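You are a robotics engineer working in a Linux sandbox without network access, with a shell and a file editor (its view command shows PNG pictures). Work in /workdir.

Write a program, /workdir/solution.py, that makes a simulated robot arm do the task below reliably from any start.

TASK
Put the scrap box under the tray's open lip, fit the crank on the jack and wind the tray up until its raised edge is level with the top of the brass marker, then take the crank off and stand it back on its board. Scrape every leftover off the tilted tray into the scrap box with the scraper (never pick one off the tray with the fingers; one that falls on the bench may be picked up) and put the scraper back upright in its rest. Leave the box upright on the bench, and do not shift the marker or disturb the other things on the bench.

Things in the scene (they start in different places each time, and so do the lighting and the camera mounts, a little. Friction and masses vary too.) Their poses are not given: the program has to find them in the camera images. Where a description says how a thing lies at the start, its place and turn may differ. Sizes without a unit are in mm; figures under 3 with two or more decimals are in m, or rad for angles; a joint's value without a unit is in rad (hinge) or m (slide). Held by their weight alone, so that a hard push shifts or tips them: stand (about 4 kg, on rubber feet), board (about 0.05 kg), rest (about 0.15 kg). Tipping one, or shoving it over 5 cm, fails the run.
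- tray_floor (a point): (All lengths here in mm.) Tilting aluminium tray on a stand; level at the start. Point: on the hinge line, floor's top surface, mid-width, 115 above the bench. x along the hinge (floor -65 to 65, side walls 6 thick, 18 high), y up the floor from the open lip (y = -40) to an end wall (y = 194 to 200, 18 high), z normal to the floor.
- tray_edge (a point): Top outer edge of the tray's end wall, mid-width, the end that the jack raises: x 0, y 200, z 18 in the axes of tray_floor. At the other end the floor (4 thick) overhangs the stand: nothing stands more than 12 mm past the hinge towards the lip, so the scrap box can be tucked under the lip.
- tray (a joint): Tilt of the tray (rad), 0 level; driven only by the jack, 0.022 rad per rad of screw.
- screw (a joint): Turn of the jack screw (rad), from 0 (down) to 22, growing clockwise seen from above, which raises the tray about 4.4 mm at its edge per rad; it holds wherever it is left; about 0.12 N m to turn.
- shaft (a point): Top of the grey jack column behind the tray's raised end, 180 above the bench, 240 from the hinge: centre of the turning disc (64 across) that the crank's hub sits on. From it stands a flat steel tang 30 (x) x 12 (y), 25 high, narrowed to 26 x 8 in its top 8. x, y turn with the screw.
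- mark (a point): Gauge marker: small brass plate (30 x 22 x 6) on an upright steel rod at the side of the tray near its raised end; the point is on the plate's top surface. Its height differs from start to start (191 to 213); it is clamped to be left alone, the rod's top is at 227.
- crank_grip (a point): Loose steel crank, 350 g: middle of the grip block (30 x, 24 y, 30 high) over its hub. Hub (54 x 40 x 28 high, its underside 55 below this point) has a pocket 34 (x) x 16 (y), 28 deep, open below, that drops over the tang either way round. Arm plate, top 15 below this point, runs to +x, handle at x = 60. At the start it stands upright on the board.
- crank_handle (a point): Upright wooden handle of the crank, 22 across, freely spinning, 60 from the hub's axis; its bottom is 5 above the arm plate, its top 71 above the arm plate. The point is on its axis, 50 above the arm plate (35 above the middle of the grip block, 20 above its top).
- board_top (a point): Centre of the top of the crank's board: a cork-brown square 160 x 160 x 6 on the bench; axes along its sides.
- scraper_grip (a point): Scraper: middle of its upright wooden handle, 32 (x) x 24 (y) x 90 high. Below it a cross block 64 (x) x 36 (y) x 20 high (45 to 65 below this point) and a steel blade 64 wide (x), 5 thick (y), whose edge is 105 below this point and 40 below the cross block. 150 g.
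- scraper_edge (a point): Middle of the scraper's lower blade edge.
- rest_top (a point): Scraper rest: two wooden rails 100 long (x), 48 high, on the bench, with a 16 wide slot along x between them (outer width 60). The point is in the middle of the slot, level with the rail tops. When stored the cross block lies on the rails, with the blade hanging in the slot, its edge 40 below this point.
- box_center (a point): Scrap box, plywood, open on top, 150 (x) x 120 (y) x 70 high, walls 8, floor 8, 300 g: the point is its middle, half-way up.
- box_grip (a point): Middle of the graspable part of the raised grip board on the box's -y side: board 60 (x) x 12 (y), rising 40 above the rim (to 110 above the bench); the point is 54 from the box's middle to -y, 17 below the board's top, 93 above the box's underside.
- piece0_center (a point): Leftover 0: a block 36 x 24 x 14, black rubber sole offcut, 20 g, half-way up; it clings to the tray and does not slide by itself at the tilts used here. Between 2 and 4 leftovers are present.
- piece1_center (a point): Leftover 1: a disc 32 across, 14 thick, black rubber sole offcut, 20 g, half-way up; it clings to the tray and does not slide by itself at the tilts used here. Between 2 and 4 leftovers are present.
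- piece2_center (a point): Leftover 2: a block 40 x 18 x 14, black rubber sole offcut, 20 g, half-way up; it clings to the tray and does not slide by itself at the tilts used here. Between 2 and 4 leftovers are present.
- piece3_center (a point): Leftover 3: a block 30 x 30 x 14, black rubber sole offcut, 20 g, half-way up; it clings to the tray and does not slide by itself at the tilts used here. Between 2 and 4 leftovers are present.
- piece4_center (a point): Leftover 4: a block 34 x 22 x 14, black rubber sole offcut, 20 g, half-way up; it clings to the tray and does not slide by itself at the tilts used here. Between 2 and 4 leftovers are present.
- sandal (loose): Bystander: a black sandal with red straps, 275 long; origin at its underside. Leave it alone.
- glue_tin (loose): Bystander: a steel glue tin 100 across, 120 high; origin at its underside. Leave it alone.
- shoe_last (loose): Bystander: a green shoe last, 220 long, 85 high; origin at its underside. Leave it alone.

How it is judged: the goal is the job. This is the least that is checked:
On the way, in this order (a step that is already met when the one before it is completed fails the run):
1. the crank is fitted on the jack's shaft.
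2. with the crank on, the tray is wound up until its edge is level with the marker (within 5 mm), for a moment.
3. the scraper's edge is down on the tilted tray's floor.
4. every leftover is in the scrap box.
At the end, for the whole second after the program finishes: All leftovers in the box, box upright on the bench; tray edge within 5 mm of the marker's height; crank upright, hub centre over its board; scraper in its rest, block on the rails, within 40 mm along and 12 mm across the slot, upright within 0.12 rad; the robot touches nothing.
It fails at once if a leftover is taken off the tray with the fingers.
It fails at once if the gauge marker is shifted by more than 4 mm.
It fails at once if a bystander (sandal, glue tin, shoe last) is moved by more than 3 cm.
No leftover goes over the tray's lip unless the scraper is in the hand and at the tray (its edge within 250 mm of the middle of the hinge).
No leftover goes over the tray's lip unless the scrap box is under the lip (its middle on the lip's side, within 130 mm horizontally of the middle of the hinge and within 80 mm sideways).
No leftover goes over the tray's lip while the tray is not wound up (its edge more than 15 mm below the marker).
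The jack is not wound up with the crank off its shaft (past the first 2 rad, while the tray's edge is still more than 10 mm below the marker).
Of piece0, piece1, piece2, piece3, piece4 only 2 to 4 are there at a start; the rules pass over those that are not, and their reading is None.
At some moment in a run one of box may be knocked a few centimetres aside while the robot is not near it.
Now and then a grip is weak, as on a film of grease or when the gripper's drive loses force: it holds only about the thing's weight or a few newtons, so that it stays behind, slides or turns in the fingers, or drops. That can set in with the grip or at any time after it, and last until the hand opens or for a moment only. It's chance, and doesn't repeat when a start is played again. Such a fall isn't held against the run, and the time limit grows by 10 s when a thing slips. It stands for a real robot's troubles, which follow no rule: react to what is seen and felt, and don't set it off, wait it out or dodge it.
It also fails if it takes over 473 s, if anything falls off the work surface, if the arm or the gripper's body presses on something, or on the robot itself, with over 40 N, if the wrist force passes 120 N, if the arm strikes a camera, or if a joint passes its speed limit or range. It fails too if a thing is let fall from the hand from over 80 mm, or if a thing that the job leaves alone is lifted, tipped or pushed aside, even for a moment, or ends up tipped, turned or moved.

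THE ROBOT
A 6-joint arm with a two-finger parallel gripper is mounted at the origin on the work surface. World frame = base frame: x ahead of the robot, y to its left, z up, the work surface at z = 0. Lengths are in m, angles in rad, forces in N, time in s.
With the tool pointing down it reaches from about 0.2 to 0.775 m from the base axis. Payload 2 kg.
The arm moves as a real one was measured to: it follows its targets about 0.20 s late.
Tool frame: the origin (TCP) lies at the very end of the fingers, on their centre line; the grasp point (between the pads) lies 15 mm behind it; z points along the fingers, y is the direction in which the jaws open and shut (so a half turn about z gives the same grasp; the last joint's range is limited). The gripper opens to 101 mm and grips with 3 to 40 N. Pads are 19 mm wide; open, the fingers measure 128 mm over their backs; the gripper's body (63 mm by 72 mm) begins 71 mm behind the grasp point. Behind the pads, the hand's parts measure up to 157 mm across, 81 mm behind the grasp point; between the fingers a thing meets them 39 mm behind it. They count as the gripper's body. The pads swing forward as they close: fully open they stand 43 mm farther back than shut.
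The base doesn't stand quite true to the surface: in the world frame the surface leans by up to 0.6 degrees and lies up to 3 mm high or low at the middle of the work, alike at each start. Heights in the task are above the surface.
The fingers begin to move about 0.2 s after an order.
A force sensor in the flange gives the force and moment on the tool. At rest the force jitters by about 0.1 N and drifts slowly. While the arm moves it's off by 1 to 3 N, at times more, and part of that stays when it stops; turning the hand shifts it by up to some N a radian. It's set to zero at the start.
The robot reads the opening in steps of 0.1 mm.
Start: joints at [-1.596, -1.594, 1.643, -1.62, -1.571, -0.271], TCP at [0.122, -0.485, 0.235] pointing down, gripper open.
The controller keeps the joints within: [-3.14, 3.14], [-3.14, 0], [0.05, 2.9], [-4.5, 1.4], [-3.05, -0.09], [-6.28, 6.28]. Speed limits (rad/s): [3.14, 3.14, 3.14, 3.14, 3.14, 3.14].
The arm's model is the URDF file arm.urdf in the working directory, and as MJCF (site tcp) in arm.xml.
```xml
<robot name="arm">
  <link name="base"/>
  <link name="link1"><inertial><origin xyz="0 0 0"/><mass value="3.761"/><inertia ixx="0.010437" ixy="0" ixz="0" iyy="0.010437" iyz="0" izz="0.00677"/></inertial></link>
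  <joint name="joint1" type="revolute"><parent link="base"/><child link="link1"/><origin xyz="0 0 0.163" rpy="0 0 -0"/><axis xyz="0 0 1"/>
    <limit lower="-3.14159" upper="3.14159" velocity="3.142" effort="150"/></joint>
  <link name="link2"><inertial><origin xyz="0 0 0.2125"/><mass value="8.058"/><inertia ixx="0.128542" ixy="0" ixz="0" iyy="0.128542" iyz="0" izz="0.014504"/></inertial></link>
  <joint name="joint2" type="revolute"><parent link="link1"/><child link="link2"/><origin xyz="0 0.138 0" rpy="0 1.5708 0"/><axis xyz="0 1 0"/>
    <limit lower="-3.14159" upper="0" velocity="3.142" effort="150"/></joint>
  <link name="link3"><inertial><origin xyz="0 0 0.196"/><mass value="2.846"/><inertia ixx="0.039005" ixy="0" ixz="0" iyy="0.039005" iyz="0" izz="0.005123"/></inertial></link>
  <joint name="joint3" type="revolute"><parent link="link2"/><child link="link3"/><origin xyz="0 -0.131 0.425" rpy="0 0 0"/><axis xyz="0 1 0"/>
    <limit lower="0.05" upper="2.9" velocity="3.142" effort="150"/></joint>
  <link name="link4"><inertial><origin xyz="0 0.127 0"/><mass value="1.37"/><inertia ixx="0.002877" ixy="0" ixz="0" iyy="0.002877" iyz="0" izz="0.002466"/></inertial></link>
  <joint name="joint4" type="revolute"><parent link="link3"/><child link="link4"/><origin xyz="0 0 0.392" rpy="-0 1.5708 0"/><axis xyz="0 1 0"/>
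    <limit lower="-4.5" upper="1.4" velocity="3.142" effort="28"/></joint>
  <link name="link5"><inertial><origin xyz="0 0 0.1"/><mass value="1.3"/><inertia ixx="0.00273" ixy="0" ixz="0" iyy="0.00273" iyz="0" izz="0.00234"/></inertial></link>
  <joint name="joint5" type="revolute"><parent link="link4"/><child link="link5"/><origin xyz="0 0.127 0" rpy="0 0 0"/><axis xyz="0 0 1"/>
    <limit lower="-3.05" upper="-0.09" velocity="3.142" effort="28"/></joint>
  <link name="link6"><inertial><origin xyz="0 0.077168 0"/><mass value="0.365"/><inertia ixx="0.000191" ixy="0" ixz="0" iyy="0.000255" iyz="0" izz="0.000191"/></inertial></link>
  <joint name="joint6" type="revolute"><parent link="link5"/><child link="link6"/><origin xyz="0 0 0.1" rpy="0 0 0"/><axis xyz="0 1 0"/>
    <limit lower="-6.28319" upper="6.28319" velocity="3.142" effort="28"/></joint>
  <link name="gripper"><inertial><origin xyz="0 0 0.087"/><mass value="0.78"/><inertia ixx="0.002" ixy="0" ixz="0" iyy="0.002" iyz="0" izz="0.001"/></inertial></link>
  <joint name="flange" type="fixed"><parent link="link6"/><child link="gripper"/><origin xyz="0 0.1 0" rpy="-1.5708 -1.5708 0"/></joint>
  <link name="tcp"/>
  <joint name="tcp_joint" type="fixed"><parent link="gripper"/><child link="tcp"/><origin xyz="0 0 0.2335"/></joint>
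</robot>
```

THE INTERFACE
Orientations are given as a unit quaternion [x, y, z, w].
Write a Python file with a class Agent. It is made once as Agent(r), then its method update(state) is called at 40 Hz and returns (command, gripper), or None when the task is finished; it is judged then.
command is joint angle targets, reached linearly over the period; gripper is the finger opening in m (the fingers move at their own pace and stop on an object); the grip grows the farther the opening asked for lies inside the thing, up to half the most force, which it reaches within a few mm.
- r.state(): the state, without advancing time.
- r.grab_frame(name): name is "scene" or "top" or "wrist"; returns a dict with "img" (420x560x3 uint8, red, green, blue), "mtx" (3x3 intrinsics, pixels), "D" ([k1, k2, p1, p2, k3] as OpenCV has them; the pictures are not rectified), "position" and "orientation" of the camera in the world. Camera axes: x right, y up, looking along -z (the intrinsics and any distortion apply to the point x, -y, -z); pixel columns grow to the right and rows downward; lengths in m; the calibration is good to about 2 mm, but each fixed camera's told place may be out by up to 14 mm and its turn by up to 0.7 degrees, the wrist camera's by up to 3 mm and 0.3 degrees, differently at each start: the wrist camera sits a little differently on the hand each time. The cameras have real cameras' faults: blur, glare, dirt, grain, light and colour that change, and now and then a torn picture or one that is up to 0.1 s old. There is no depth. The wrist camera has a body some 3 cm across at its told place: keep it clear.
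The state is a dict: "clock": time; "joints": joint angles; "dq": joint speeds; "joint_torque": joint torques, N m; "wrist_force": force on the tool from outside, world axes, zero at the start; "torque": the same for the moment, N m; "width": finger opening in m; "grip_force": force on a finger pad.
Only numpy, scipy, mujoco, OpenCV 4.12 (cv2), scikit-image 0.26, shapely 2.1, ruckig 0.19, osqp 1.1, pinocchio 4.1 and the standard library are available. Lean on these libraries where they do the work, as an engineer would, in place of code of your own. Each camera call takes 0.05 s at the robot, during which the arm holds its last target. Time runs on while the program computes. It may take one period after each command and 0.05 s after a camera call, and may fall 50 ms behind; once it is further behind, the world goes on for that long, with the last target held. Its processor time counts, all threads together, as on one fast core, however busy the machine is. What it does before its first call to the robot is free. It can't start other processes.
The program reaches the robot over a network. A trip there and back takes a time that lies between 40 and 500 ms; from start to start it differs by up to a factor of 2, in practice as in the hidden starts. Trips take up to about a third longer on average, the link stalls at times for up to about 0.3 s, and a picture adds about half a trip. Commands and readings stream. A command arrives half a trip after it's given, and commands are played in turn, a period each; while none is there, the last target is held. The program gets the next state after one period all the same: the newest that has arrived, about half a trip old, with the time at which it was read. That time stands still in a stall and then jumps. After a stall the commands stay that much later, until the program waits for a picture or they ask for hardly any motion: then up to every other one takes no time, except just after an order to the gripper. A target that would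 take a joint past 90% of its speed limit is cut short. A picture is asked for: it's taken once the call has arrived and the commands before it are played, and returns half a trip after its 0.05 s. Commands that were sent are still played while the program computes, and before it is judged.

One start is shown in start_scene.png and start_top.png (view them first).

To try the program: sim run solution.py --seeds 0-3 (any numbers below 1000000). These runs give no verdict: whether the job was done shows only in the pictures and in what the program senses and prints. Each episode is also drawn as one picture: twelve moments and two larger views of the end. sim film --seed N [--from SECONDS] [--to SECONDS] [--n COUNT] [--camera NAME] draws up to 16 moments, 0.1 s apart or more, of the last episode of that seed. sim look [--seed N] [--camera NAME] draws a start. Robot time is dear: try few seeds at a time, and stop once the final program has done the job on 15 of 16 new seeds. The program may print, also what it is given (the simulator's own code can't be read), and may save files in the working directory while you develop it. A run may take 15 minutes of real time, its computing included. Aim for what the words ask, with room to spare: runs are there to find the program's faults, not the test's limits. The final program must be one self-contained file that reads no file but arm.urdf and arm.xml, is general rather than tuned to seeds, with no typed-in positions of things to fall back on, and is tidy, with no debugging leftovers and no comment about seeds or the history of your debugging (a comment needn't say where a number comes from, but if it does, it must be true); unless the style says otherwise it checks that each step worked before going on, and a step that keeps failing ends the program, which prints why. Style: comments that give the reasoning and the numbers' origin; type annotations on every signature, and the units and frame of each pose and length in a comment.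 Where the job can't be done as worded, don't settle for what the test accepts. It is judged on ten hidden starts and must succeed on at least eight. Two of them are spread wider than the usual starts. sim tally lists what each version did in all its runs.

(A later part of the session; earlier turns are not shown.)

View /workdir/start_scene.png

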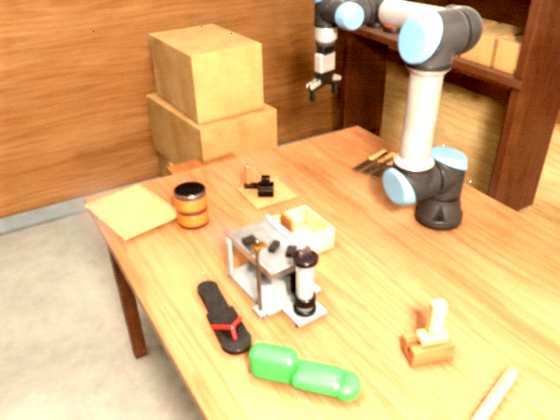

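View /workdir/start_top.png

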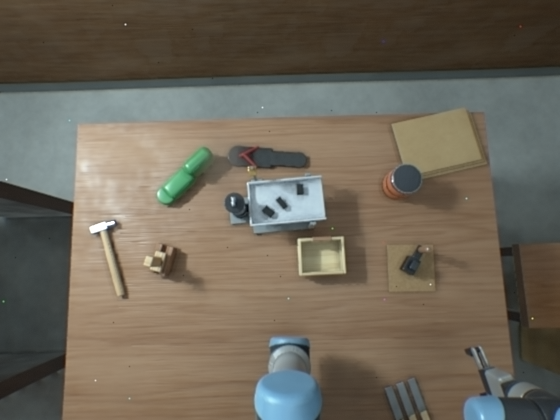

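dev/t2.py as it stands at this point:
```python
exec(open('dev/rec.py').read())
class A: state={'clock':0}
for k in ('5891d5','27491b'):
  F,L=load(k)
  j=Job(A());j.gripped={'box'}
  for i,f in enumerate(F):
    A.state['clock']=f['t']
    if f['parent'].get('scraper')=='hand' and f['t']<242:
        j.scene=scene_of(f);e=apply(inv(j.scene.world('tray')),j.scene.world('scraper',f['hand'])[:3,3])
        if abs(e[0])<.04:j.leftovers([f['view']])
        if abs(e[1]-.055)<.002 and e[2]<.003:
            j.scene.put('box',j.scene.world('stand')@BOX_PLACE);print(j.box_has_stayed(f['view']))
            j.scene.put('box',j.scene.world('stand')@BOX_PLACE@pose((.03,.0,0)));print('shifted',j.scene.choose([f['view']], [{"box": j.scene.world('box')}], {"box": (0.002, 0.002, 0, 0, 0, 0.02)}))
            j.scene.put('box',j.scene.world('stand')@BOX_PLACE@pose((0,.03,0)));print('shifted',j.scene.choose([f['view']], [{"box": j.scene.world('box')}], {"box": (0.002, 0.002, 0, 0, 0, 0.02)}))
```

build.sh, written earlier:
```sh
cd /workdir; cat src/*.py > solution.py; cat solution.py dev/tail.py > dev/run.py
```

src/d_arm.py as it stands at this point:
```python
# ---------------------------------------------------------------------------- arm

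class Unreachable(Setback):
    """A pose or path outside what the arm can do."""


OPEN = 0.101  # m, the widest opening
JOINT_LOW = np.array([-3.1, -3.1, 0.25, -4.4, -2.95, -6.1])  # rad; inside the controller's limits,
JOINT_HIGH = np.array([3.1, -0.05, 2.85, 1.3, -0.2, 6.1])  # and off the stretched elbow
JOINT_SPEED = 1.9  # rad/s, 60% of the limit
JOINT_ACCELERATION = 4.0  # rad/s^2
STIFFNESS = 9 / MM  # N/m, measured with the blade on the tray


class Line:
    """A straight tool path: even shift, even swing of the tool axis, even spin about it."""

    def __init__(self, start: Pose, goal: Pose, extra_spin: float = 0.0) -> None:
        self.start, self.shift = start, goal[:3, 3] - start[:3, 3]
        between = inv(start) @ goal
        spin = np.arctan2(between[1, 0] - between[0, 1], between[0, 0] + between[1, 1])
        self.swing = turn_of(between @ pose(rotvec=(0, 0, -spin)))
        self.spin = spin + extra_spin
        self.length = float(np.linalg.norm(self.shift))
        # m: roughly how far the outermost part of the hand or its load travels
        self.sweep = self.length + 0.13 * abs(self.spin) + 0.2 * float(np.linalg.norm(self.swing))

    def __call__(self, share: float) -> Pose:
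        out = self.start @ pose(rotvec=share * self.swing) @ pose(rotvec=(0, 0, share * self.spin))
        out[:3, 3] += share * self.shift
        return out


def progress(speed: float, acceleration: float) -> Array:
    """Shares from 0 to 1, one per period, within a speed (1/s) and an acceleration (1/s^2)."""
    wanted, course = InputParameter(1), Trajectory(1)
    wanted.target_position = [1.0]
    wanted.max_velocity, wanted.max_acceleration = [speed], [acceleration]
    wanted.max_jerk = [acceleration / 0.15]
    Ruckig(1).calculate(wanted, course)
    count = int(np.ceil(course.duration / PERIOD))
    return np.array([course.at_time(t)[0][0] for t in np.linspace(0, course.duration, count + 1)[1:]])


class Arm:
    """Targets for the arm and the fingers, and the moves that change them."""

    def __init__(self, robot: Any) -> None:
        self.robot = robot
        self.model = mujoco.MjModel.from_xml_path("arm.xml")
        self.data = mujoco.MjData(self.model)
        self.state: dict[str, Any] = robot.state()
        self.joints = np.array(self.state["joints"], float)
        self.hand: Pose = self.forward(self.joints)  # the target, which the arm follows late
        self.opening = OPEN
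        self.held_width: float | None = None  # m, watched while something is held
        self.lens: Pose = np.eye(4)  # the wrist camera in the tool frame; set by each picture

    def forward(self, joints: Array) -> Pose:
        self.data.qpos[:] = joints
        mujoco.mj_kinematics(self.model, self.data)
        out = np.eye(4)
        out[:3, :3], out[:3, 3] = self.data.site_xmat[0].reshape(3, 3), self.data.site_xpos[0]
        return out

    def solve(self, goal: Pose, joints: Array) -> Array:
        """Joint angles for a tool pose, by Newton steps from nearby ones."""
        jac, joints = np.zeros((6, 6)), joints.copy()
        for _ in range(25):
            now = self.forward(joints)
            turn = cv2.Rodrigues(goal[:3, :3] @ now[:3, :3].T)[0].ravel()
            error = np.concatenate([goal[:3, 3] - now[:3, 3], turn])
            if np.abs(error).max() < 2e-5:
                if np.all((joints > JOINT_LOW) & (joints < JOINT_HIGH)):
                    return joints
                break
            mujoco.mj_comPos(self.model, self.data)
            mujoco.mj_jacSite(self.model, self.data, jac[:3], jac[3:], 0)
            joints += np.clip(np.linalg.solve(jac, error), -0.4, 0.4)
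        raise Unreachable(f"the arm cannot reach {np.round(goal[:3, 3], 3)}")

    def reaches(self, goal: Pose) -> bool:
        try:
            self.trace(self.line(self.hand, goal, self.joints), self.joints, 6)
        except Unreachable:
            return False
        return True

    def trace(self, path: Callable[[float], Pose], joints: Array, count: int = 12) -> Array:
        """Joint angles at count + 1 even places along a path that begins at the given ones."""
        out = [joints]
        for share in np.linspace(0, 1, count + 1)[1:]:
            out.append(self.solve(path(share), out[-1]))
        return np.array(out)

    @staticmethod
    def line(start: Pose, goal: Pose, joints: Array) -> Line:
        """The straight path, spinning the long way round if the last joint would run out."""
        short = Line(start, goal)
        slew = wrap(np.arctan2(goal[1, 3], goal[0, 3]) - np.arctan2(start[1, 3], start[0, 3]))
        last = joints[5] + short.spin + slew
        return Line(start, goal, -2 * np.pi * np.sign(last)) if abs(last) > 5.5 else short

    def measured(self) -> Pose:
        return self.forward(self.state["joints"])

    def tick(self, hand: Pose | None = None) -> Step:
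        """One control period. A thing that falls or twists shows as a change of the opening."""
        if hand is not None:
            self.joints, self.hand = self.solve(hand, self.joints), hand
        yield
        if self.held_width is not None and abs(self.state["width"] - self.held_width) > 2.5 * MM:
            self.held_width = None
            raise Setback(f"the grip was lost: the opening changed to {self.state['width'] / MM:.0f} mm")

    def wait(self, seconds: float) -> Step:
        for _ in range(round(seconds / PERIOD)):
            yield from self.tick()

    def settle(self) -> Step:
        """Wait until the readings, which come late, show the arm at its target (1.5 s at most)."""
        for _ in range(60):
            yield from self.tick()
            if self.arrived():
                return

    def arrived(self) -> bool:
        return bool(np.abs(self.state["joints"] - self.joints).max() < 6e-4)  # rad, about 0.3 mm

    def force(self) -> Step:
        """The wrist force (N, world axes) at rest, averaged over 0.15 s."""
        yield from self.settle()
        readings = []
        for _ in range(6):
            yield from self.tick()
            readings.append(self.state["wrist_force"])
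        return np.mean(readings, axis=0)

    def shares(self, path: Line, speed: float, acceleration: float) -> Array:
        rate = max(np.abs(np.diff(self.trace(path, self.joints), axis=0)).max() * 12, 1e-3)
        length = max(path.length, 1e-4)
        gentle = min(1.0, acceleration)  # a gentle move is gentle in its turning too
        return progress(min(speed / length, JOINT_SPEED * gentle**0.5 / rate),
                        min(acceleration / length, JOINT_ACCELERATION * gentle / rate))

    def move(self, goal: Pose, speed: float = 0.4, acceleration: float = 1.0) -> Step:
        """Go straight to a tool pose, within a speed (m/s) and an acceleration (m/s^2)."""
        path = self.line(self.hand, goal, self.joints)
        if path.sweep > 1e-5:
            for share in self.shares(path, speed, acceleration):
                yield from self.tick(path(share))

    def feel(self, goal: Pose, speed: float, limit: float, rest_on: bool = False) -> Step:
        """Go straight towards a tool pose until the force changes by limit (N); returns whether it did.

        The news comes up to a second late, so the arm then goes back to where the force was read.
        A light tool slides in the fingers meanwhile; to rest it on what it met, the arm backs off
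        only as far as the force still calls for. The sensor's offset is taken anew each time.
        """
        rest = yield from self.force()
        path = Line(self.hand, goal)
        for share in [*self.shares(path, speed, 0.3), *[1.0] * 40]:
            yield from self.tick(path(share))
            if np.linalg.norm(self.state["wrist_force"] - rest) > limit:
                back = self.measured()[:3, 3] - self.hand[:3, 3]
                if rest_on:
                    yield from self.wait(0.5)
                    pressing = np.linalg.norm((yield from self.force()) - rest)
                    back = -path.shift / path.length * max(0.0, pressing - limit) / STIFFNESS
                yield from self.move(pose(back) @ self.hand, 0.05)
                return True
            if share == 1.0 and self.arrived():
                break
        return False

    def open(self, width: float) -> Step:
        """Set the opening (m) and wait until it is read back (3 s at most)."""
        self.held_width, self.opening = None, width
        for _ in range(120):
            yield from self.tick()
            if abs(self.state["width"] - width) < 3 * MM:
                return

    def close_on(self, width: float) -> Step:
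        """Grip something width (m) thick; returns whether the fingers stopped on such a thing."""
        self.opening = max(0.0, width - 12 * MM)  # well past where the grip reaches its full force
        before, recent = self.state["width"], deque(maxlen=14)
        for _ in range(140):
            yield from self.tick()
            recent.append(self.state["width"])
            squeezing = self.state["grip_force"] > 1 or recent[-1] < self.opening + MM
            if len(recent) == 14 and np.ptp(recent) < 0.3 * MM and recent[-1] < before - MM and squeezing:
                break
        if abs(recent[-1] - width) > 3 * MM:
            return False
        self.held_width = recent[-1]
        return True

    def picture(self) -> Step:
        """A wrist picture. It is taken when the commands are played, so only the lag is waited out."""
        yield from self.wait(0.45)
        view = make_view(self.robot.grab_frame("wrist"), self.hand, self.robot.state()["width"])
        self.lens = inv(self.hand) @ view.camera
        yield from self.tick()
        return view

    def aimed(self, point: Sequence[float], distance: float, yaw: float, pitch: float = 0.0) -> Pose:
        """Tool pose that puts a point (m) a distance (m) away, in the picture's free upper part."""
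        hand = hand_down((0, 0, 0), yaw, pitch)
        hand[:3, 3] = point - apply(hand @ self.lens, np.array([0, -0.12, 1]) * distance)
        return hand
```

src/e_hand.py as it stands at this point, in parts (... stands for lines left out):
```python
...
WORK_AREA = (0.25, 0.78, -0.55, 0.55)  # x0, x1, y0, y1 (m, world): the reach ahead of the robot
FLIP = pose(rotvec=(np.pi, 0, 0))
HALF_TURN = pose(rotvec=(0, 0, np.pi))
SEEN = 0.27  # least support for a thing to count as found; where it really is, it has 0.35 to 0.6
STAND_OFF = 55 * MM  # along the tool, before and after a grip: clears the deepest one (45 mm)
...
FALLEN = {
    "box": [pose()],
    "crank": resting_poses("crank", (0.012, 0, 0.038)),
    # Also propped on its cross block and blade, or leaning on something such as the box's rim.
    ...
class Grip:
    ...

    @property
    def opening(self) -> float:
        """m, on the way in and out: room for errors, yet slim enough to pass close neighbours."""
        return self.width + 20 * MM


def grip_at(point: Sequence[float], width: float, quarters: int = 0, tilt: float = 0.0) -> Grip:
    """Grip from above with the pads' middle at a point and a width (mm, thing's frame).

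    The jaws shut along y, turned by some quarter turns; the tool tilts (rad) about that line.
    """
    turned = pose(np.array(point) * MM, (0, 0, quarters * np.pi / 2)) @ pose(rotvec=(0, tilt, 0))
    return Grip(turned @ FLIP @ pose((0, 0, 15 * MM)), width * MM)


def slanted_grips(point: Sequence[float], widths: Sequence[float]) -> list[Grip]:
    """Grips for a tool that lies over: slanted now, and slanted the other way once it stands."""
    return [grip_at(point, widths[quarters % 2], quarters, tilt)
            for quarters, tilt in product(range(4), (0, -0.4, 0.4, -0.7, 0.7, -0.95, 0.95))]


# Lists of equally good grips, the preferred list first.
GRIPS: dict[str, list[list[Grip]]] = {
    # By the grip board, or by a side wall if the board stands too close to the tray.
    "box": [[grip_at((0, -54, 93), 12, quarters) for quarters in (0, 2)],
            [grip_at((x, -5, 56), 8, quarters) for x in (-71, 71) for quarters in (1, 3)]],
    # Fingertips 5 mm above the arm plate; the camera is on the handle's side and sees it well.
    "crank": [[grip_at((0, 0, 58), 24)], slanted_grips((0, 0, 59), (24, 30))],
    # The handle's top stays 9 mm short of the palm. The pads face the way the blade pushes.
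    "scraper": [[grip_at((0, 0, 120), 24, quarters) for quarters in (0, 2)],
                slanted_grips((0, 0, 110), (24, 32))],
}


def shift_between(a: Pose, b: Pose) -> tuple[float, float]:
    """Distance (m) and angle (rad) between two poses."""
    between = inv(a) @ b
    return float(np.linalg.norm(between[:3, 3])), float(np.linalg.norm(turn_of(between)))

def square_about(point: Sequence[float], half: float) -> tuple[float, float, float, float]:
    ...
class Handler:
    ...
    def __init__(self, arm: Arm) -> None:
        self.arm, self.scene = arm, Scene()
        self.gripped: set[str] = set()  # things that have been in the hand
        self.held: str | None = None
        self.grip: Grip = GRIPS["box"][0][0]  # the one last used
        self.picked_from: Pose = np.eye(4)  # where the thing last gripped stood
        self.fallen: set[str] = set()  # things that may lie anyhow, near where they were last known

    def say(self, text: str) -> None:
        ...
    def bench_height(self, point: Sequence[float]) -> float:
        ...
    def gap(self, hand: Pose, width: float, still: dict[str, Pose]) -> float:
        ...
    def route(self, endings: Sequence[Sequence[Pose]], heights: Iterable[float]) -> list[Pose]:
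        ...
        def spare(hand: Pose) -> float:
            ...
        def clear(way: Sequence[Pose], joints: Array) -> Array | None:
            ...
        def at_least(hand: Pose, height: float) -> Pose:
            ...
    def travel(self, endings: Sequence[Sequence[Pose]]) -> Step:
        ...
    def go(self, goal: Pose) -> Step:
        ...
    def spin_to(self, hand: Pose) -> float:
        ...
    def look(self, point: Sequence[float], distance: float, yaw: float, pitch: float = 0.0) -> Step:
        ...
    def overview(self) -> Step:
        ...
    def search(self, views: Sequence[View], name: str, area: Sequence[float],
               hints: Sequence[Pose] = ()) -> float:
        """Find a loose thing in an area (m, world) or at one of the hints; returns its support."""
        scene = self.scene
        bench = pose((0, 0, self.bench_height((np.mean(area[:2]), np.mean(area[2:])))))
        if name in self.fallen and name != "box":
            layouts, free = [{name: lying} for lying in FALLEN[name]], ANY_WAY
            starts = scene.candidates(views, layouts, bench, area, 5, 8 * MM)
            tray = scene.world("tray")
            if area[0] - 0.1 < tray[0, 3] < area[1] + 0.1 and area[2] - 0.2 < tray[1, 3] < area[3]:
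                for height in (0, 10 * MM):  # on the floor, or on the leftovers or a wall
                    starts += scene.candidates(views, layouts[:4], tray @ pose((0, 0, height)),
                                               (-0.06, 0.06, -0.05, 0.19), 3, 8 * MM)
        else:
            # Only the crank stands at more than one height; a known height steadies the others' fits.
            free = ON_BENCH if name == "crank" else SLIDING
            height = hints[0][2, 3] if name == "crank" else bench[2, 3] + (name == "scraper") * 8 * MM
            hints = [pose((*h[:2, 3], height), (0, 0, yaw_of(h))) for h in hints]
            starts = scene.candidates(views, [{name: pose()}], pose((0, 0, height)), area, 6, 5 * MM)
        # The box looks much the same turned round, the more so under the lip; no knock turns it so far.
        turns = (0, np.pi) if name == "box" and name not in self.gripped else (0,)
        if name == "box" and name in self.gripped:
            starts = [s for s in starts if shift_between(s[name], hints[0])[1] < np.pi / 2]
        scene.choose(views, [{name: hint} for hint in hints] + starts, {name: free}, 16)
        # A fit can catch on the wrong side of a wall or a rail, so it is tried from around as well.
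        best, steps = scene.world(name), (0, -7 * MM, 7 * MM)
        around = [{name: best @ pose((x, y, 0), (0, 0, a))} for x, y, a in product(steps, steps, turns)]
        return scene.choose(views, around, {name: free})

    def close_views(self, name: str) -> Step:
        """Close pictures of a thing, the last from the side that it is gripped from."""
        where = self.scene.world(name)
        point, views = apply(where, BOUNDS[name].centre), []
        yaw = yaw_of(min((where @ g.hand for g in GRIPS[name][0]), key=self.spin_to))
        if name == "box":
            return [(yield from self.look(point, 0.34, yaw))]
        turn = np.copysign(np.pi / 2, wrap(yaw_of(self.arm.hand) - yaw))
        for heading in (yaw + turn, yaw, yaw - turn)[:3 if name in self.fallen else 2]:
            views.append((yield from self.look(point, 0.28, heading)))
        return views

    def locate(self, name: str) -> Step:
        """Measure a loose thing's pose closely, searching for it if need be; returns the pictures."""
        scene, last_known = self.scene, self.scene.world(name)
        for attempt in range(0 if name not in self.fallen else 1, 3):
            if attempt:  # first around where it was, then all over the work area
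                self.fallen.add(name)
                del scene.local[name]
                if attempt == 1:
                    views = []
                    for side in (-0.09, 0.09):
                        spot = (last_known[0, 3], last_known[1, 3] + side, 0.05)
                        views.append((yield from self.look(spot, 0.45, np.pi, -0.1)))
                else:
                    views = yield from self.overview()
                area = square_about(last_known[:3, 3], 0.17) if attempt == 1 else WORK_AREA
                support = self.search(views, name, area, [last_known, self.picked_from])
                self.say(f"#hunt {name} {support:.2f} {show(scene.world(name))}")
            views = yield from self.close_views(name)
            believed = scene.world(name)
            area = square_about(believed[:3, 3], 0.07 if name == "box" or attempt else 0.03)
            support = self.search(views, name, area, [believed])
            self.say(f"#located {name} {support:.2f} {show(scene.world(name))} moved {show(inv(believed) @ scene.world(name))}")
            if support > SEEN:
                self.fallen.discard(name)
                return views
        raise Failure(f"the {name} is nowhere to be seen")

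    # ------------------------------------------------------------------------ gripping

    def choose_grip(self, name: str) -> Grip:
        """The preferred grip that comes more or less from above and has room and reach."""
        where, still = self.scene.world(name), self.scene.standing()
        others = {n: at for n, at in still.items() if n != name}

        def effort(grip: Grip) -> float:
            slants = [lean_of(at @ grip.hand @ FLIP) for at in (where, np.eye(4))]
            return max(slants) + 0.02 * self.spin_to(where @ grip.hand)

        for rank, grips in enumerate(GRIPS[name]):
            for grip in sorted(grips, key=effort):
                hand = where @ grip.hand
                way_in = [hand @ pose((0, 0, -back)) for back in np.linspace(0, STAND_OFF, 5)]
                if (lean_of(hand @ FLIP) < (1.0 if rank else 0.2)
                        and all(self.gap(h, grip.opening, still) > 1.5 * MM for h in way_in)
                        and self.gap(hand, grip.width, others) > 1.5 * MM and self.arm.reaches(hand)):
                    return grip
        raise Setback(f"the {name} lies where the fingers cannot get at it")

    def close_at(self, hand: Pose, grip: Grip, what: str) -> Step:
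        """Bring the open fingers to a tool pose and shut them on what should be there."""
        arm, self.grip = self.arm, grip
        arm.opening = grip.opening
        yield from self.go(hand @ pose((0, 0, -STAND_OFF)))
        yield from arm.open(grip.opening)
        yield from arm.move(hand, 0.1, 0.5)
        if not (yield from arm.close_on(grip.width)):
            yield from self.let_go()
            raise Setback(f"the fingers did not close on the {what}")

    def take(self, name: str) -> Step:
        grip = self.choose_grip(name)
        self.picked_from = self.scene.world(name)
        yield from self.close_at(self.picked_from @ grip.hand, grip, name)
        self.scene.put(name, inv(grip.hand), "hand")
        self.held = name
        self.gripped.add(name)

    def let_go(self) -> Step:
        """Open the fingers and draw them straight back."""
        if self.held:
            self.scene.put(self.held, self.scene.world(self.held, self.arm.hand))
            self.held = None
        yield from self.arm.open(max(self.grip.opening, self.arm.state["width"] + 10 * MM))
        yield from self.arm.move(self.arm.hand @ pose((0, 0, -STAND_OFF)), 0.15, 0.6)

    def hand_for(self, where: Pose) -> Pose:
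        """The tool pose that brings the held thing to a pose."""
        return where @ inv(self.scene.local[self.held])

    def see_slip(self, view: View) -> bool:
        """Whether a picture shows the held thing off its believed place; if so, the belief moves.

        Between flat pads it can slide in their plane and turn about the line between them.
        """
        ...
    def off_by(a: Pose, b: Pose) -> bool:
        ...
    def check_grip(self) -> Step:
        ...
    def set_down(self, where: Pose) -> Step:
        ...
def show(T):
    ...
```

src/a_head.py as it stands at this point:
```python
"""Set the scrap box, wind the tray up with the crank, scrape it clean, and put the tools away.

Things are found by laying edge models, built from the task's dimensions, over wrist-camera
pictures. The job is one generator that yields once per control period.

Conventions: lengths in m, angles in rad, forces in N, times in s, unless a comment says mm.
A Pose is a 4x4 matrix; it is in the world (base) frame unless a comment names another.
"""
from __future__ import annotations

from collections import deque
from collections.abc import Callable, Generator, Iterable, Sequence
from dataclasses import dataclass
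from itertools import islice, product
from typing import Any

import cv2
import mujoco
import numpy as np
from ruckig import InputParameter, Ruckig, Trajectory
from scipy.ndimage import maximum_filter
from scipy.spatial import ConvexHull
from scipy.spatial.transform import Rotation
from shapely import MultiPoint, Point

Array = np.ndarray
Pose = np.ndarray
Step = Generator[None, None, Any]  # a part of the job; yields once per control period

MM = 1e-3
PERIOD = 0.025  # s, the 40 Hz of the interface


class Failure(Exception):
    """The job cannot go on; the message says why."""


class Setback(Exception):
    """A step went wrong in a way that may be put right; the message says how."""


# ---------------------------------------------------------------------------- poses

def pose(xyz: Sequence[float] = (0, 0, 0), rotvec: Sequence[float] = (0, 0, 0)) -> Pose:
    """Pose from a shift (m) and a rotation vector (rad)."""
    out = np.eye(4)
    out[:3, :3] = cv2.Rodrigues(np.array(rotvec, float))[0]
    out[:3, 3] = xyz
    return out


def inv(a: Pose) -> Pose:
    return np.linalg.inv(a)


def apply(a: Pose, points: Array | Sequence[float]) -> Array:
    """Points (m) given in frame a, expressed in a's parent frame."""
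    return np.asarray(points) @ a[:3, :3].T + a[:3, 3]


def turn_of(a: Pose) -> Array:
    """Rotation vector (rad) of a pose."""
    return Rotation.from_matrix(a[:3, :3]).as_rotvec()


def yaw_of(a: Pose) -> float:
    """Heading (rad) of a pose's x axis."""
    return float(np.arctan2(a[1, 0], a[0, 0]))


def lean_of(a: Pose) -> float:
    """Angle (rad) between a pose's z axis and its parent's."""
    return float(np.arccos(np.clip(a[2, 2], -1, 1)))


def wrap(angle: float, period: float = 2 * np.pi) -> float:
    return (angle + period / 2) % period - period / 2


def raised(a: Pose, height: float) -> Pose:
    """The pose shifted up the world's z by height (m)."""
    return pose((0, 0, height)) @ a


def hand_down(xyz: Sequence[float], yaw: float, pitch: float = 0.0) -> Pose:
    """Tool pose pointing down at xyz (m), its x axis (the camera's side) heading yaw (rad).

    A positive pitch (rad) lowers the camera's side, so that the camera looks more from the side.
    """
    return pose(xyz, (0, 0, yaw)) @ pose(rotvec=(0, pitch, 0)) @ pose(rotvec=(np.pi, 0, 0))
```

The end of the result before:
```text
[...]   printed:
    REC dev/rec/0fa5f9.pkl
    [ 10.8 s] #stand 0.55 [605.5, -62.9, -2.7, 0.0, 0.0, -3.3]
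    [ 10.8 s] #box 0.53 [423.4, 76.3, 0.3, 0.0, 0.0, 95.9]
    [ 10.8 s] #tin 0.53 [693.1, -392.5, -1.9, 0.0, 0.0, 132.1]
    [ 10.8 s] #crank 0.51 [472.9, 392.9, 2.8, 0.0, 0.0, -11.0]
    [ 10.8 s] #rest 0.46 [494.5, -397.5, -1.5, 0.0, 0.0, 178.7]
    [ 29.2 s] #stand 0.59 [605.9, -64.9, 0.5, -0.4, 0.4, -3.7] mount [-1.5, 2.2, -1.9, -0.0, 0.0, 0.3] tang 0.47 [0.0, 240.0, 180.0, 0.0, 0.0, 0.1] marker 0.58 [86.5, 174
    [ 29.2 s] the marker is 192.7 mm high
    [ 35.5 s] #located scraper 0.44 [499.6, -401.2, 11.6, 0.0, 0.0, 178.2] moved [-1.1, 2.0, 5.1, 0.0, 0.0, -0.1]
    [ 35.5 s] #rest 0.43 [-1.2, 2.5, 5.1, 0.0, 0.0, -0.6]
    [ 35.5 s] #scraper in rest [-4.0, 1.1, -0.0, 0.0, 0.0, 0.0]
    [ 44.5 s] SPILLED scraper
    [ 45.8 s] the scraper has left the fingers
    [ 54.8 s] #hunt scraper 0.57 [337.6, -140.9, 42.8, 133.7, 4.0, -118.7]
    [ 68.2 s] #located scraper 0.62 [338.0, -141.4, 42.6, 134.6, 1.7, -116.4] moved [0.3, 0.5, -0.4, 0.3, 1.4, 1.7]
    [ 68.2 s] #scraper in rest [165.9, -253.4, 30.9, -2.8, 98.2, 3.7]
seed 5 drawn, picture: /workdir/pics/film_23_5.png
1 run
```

```bash
cd /workdir; python dev/rec.py ad0872 95 113; sim film --seed 5 --from 68.5 --to 72 --n 8
```

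View /workdir/dev/m.png

View /workdir/pics/film_23_5.png

```text
picture: /workdir/pics/part_13_5.png
```

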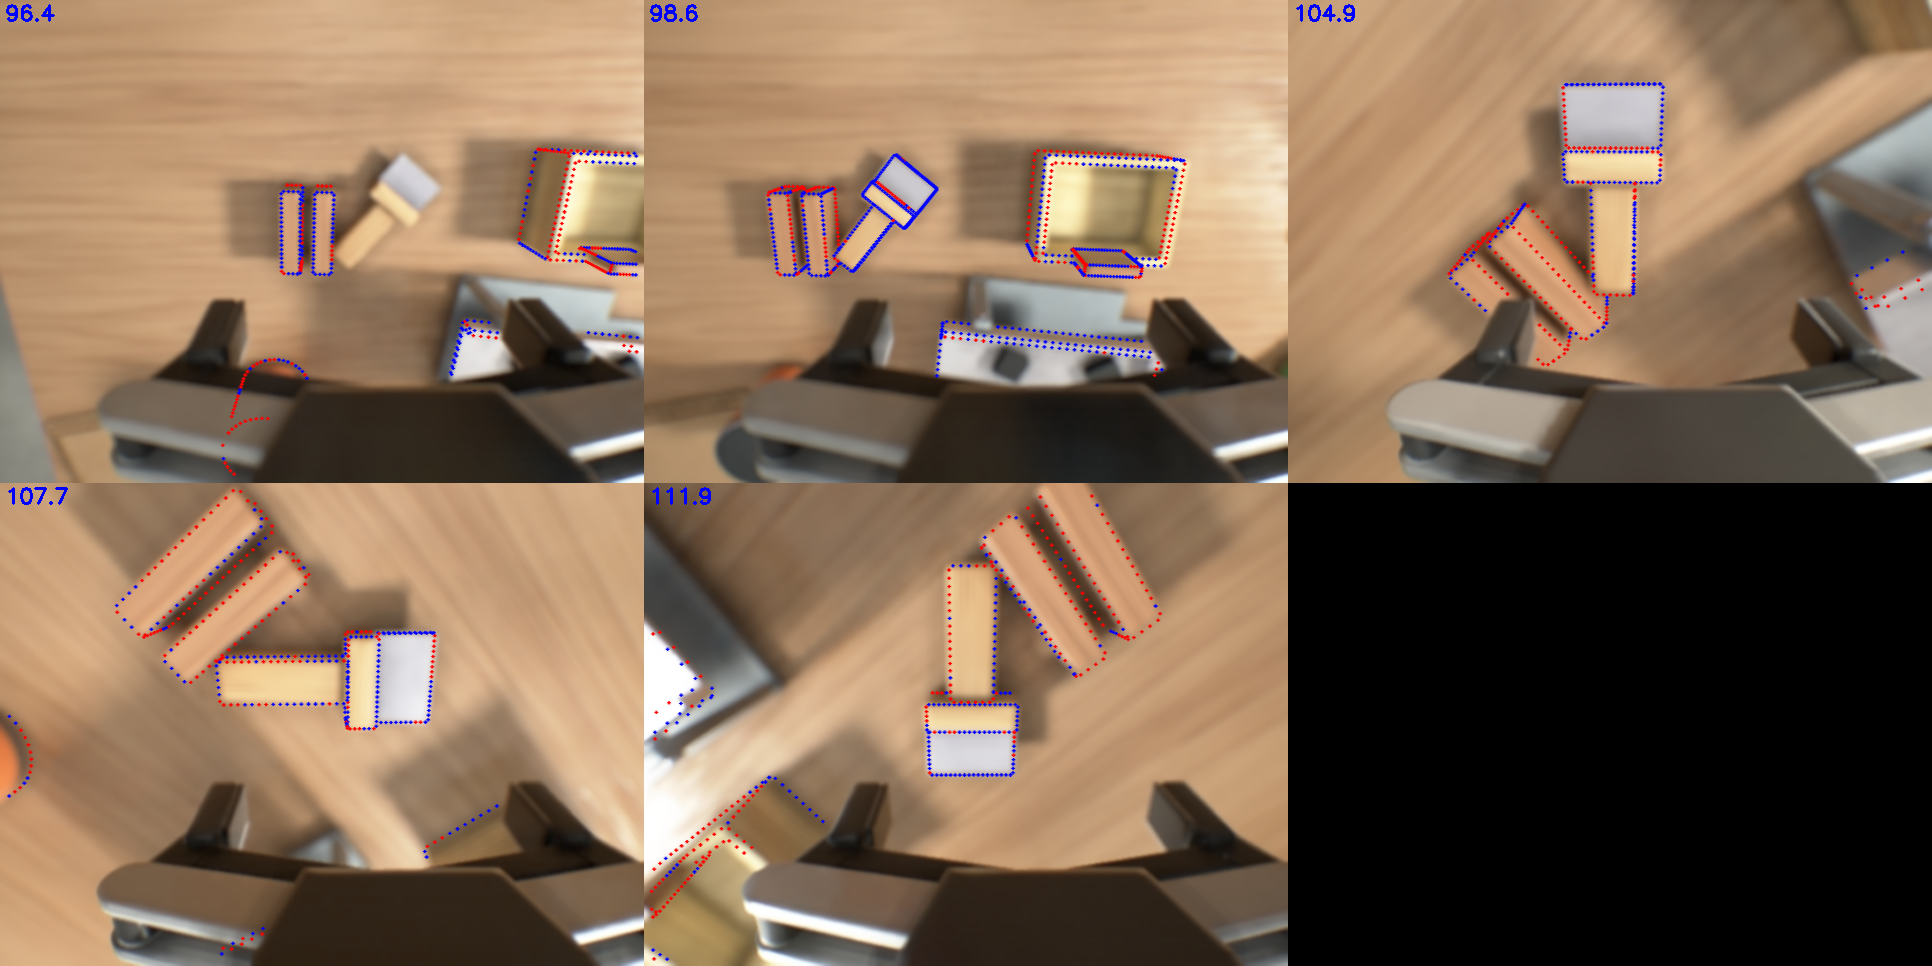

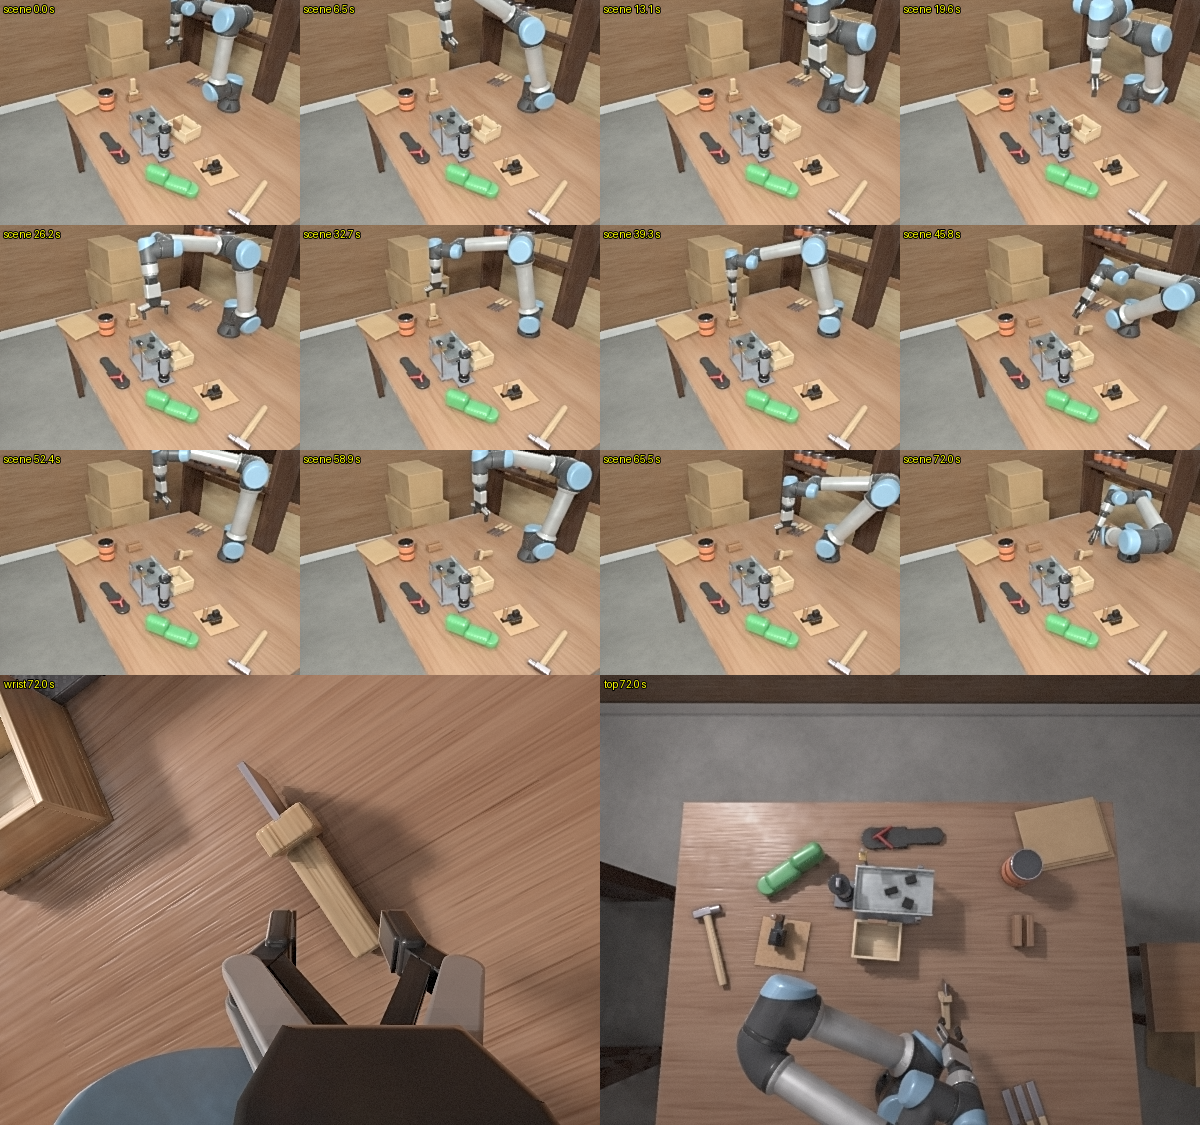

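```bash
cd /workdir; python - <<'E'
p='src/d_arm.py';s=open(p).read()
s=s.replace("JOINT_HIGH = np.array([3.1, -0.05, 2.85, 1.3, -0.2, 6.1])  # and off the stretched elbow","JOINT_HIGH = np.array([3.1, -0.05, 2.55, 1.3, -0.2, 6.1])  # and off a straight or folded elbow\nBASE_ROOM = 0.27  # m from the base's axis that the flange keeps, so that the hand misses the shoulder")
s=s.replace('''                if np.all((joints > JOINT_LOW) & (joints < JOINT_HIGH)):
''','''                roomy = np.linalg.norm(self.data.body("gripper").xpos[:2]) > BASE_ROOM
                if roomy and np.all((joints > JOINT_LOW) & (joints < JOINT_HIGH)):
''')
open(p,'w').write(s)

p='src/e_hand.py';s=open(p).read()
a=s.index("def slanted_grips");b=s.index("# Lists of equally")
s=s[:a]+'''def slanted_grips(point: Sequence[float], widths: Sequence[float], most: float = 1.0) -> list[Grip]:
    """Grips at a point, across its widths along y and x (mm), at tilts up to most (rad)."""
    return [grip_at(point, widths[quarters % 2], quarters, tilt)
            for quarters, tilt in product(range(4), np.arange(-12, 12) * np.pi / 12) if abs(tilt) < most + 0.05]


'''+s[b:]
s=s.replace("# Lists of equally good grips, the preferred list first.","# Lists of equally good grips, the preferred list first. A tool that lies over is gripped at a slant,\n# so that the hand slants as much the other way once the tool stands.")
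s=s.replace('''slanted_grips((0, 0, 110), (24, 32))],
}
''','''slanted_grips((0, 0, 110), (24, 32))],
}
# For a tool that no such grip can get at: grips from any side, to lay it out in the open first.
RELAY_GRIPS = {
    "crank": slanted_grips((0, 0, 56), (24, 30), np.pi) + slanted_grips((0, 0, 15), (40, 54), np.pi),
    "scraper": slanted_grips((0, 0, 82), (24, 32), 2.2) + slanted_grips((0, 0, 125), (24, 32), 2.2)
               + slanted_grips((0, 0, 50), (36, 64), 2.2),
}
''')
s=s.replace("self.fallen: set[str] = set()  # things that may lie anyhow, near where they were last known","self.lost: set[str] = set()  # things that may lie anyhow, near where they were last known")
s=s.replace('''        if name in self.fallen and name != "box":
''','''        if name != "box" and (name in self.lost or lean_of(hints[0]) > 0.2):
''')
s=s.replace("hints: Sequence[Pose] = ()) -> float:","hints: Sequence[Pose]) -> float:")
s=s.replace("for heading in (yaw + turn, yaw, yaw - turn)[:3 if name in self.fallen else 2]:","for heading in (yaw + turn, yaw):")
s=s.replace('''            if support > SEEN:
                self.fallen.discard(name)
''','''            if support > SEEN:
                if name in self.lost and lean_of(scene.world(name)) < 0.15:  # it stands after all
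                    self.lost.discard(name)
                    self.search(views, name, square_about(believed[:3, 3], 0.01), [scene.world(name)])
                self.lost.discard(name)
''').replace("self.fallen","self.lost")
a=s.index("    def choose_grip");b=s.index("    def close_at")
s=s[:a]+'''    def usable(self, name: str, where: Pose, grips: Sequence[Grip]) -> Iterator[Grip]:
        """The grips that have room and reach on a thing at a pose, the least slanted first."""
        others = {n: at for n, at in self.scene.standing().items() if n != name}

        def effort(grip: Grip) -> float:
            slants = [lean_of(at @ grip.hand @ FLIP) for at in (where, np.eye(4))]
            return max(slants[0], min(slants[1], 1.1)) + 0.1 * slants[0] + 0.02 * self.spin_to(where @ grip.hand)

        for grip in sorted(grips, key=effort):
            hand = where @ grip.hand
            way_in = (hand @ pose((0, 0, -back)) for back in np.linspace(0, STAND_OFF, 5))
            if (lean_of(hand @ FLIP) < 1.0 and self.gap(hand, grip.width, others) > 1.5 * MM
                    and all(self.gap(h, grip.opening, others | {name: where}) > 1.5 * MM for h in way_in)
                    and self.arm.reaches(hand) and self.arm.reaches(hand @ pose((0, 0, -STAND_OFF)))):
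                yield grip

    def choose_grip(self, name: str, where: Pose) -> Grip | None:
        preferred, others = GRIPS[name]
        return next(self.usable(name, where, preferred if lean_of(where) < 0.2 else []), None) \\
            or next(self.usable(name, where, others), None)

    def plan_relay(self, name: str) -> tuple[Grip, Pose]:
        """A grip on an awkwardly lying tool, and an open place to lay it where it can be stood up from."""
        others = {n: at for n, at in self.scene.standing().items() if n != name}
        spots = sorted(product((0.45, 0.39), np.arange(-3, 4) * 0.07), key=lambda spot: -clearance(
            {"tin": pose((*spot, 0))}, others) + 0.01 * abs(spot[1]))  # the tin stands in for any load
        for grip in self.usable(name, self.scene.world(name), RELAY_GRIPS.get(name, [])):
            for lying, spot, k in product(FALLEN[name][:3], spots[:5], range(8)):
                place = pose((*spot, self.bench_height(spot)), (0, 0, k * np.pi / 4)) @ lying
                if (lean_of(place @ grip.hand @ FLIP) < 1.0 and clearance({name: place}, others) > 20 * MM
                        and any(self.usable(name, place, [grip])) and self.choose_grip(name, place)):
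                    return grip, place
        raise Failure(f"the {name} lies where the fingers cannot get at it")

'''+s[b:]
a=s.index("    def take(self");b=s.index("    def let_go")
s=s[:a]+'''    def take(self, name: str) -> Step:
        """Grip a thing that has just been located, laying it out first if it lies awkwardly."""
        for _ in range(3):
            grip, place = self.choose_grip(name, self.scene.world(name)), None
            if grip is None:
                grip, place = self.plan_relay(name)
            self.picked_from = self.scene.world(name)
            yield from self.close_at(self.picked_from @ grip.hand, grip, name)
            self.scene.put(name, inv(grip.hand), "hand")
            self.held = name
            self.gripped.add(name)
            if place is None:
                return
            yield from self.arm.move(raised(self.arm.hand, 25 * MM), 0.08, 0.4)
            yield from self.go(raised(self.hand_for(place), 25 * MM))
            yield from self.set_down(place)
            yield from self.locate(name)
        raise Failure(f"the {name} would not lie so that it can be gripped")

'''+s[b:]
open(p,'w').write(s)
p='src/f_job.py';s=open(p).read()
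s=s.replace("self.fallen","self.lost")
open(p,'w').write(s)
E
sed -i 's/Iterable, Sequence/Iterable, Iterator, Sequence/' src/a_head.py; sh dev/build.sh
cat > dev/t2.py <<'E'
exec(open('dev/rec.py').read())
F,L=load('27491b');f=min(F,key=lambda f:abs(f['t']-160))
class R:
    def state(s):return {'joints':L[np.searchsorted(L[:,0],55),15:21],'clock':0}
a=Arm(R());j=Job(a);rng=np.random.default_rng(0)
for name in ('crank','scraper'):
  for i,ly in enumerate(FALLEN[name][:8 if name=='crank' else 4]):
    res=''
    for k in range(12):
        j.scene=scene_of(f)
        while True:
            p=(rng.uniform(.33,.55),rng.uniform(-.35,.35));W=pose((*p,j.bench_height(p)),(0,0,rng.uniform(-3.14,3.14)))@ly
            if clearance({name:W},{n:v for n,v in j.scene.standing().items() if n!=name})>0:break
        j.scene.put(name,W);t=time.time()
        if j.choose_grip(name,W):res+=' D'
        else:
            try:j.plan_relay(name);res+=' R%.1f'%(time.time()-t)
            except Failure:res+=' X%.1f'%(time.time()-t)
    print(name,ly[2,:3],res)
E
python dev/t2.py
```

```text
crank [ 0.   -0.99 -0.13]  X0.1 X9.7 R0.6 X7.6 R0.9 R0.7 R0.6 X8.3 X0.1 X9.5 X9.2 X10.6
crank [ 0.    0.99 -0.13]  R0.8 R0.7 X10.2 X8.8 R0.4 R0.6 R0.5 X5.3 X11.3 X12.8 X3.2 X3.7
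crank [0. 0. 1.]  D D D D D D D D D D X0.5 D
crank [-0.56  0.    0.83]  D D D D D D D D D D D D
crank [1. 0. 0.]  X0.4 X0.3 X0.4 X0.1 X0.4 X0.4 X0.4 X0.4 X0.3 X0.3 X0.4 X0.3
crank [ 0.54  0.   -0.84]  X1.0 X2.7 X1.4 X3.0 X5.0 X4.6 X1.9 X2.6 X4.0 X1.3 X4.5 X3.5
crank [-1.    0.   -0.05]  X0.7 X0.3 D X0.5 D D D D D D D D
crank [ 0.93  0.   -0.37]  X0.4 X0.4 X0.4 X0.3 X0.4 X0.7 X0.8 X0.3 X0.3 X0.4 X0.4 X0.2
scraper [ 0.    1.   -0.07]  X15.6 X10.7 X5.5 X10.9 X14.5 X15.0 X11.8 X11.6 X15.3 X12.3 X10.7 X9.9
scraper [ 0.   -1.   -0.07]  X10.7 X10.4 X14.1 X10.1 X9.3 X15.9 X13.2 X0.1 X7.9 X14.7 X5.5 X17.5
scraper [ 0.98  0.   -0.18]  R0.3 R0.3 D R0.4 R0.3 D R0.4 D D R0.3 D D
scraper [-0.98  0.   -0.18]  D X0.7 D D X0.7 D D D X0.7 X0.6 D X0.7
```

```bash
cd /workdir; python - <<'E'
p='src/e_hand.py';s=open(p).read()
s=s.replace("quarters: int = 0, tilt: float = 0.0) -> Grip:","quarters: int = 0, tilt: float = 0.0,\n            short: float = 0.0) -> Grip:")
s=s.replace("the tool tilts (rad) about that line.\n","the tool tilts (rad) about that line\n    and stops short (mm) of the point.\n").replace("pose((0, 0, 15 * MM)), width * MM)","pose((0, 0, (15 - short) * MM)), width * MM)")
s=s.replace('''    """Grips at a point, across its widths along y and x (mm), at tilts up to most (rad)."""
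    return [grip_at(point, widths[quarters % 2], quarters, tilt)
            for quarters, tilt in product(range(4), np.arange(-12, 12) * np.pi / 12) if abs(tilt) < most + 0.05]
''','''    """Grips at a point, across its widths along y and x (mm), at tilts up to most (rad).

    They stop 8 mm short, since the fingertips would otherwise meet the bench under a lying tool.
    """
    tilts = [tilt for tilt in np.arange(-12, 12) * np.pi / 12 if abs(tilt) < most]
    return [grip_at(point, widths[k % 2], k, tilt, 8) for k, tilt in product(range(4), tilts)]
''').replace("most: float = 1.0","most: float = 1.1").replace("lean_of(hand @ FLIP) < 1.0 and","lean_of(hand @ FLIP) < 1.1 and")
s=s.replace("slanted_grips((0, 0, 59), (24, 30))","slanted_grips((0, 0, 55), (24, 30))").replace("slanted_grips((0, 0, 110), (24, 32))","slanted_grips((0, 0, 100), (24, 32))")
open(p,'w').write(s)
E
sh dev/build.sh; python dev/t2.py
```

```text
crank [ 0.   -0.99 -0.13]  X0.1 R0.2 D R0.1 D D D R0.1 R0.2 D R0.1 R0.2
crank [ 0.    0.99 -0.13]  D D R0.2 R0.2 D D D R0.1 R0.1 R0.1 D R0.1
crank [0. 0. 1.]  D D D D D D D D D D D D
crank [-0.56  0.    0.83]  D D D D D D D D D D D D
crank [1. 0. 0.]  X0.6 X0.4 X0.7 X0.2 X0.7 X0.6 X0.6 X0.5 X0.5 X0.4 X0.5 X0.6
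crank [ 0.54  0.   -0.84]  R0.5 R0.4 R0.7 R0.5 R0.4 R0.3 R0.5 R0.4 R0.3 R0.6 R0.4 R0.5
crank [-1.    0.   -0.05]  X0.6 X0.3 D X0.4 D D D D D D D D
crank [ 0.93  0.   -0.37]  X0.5 X0.4 X0.4 X0.4 X0.5 X0.8 X0.8 X0.5 X0.5 X0.5 X0.4 X0.3
scraper [ 0.    1.   -0.07]  D D R0.2 R0.1 D D R0.2 R0.1 D R0.1 R0.2 R0.2
scraper [ 0.   -1.   -0.07]  R0.3 R0.2 D R0.3 D D R0.1 D D D R0.2 D
scraper [ 0.98  0.   -0.18]  R0.3 R0.4 D R0.3 R0.2 D R0.3 D D R0.5 D D
scraper [-0.98  0.   -0.18]  D X0.8 D D X0.6 D D D X0.6 X0.6 D X0.7
```

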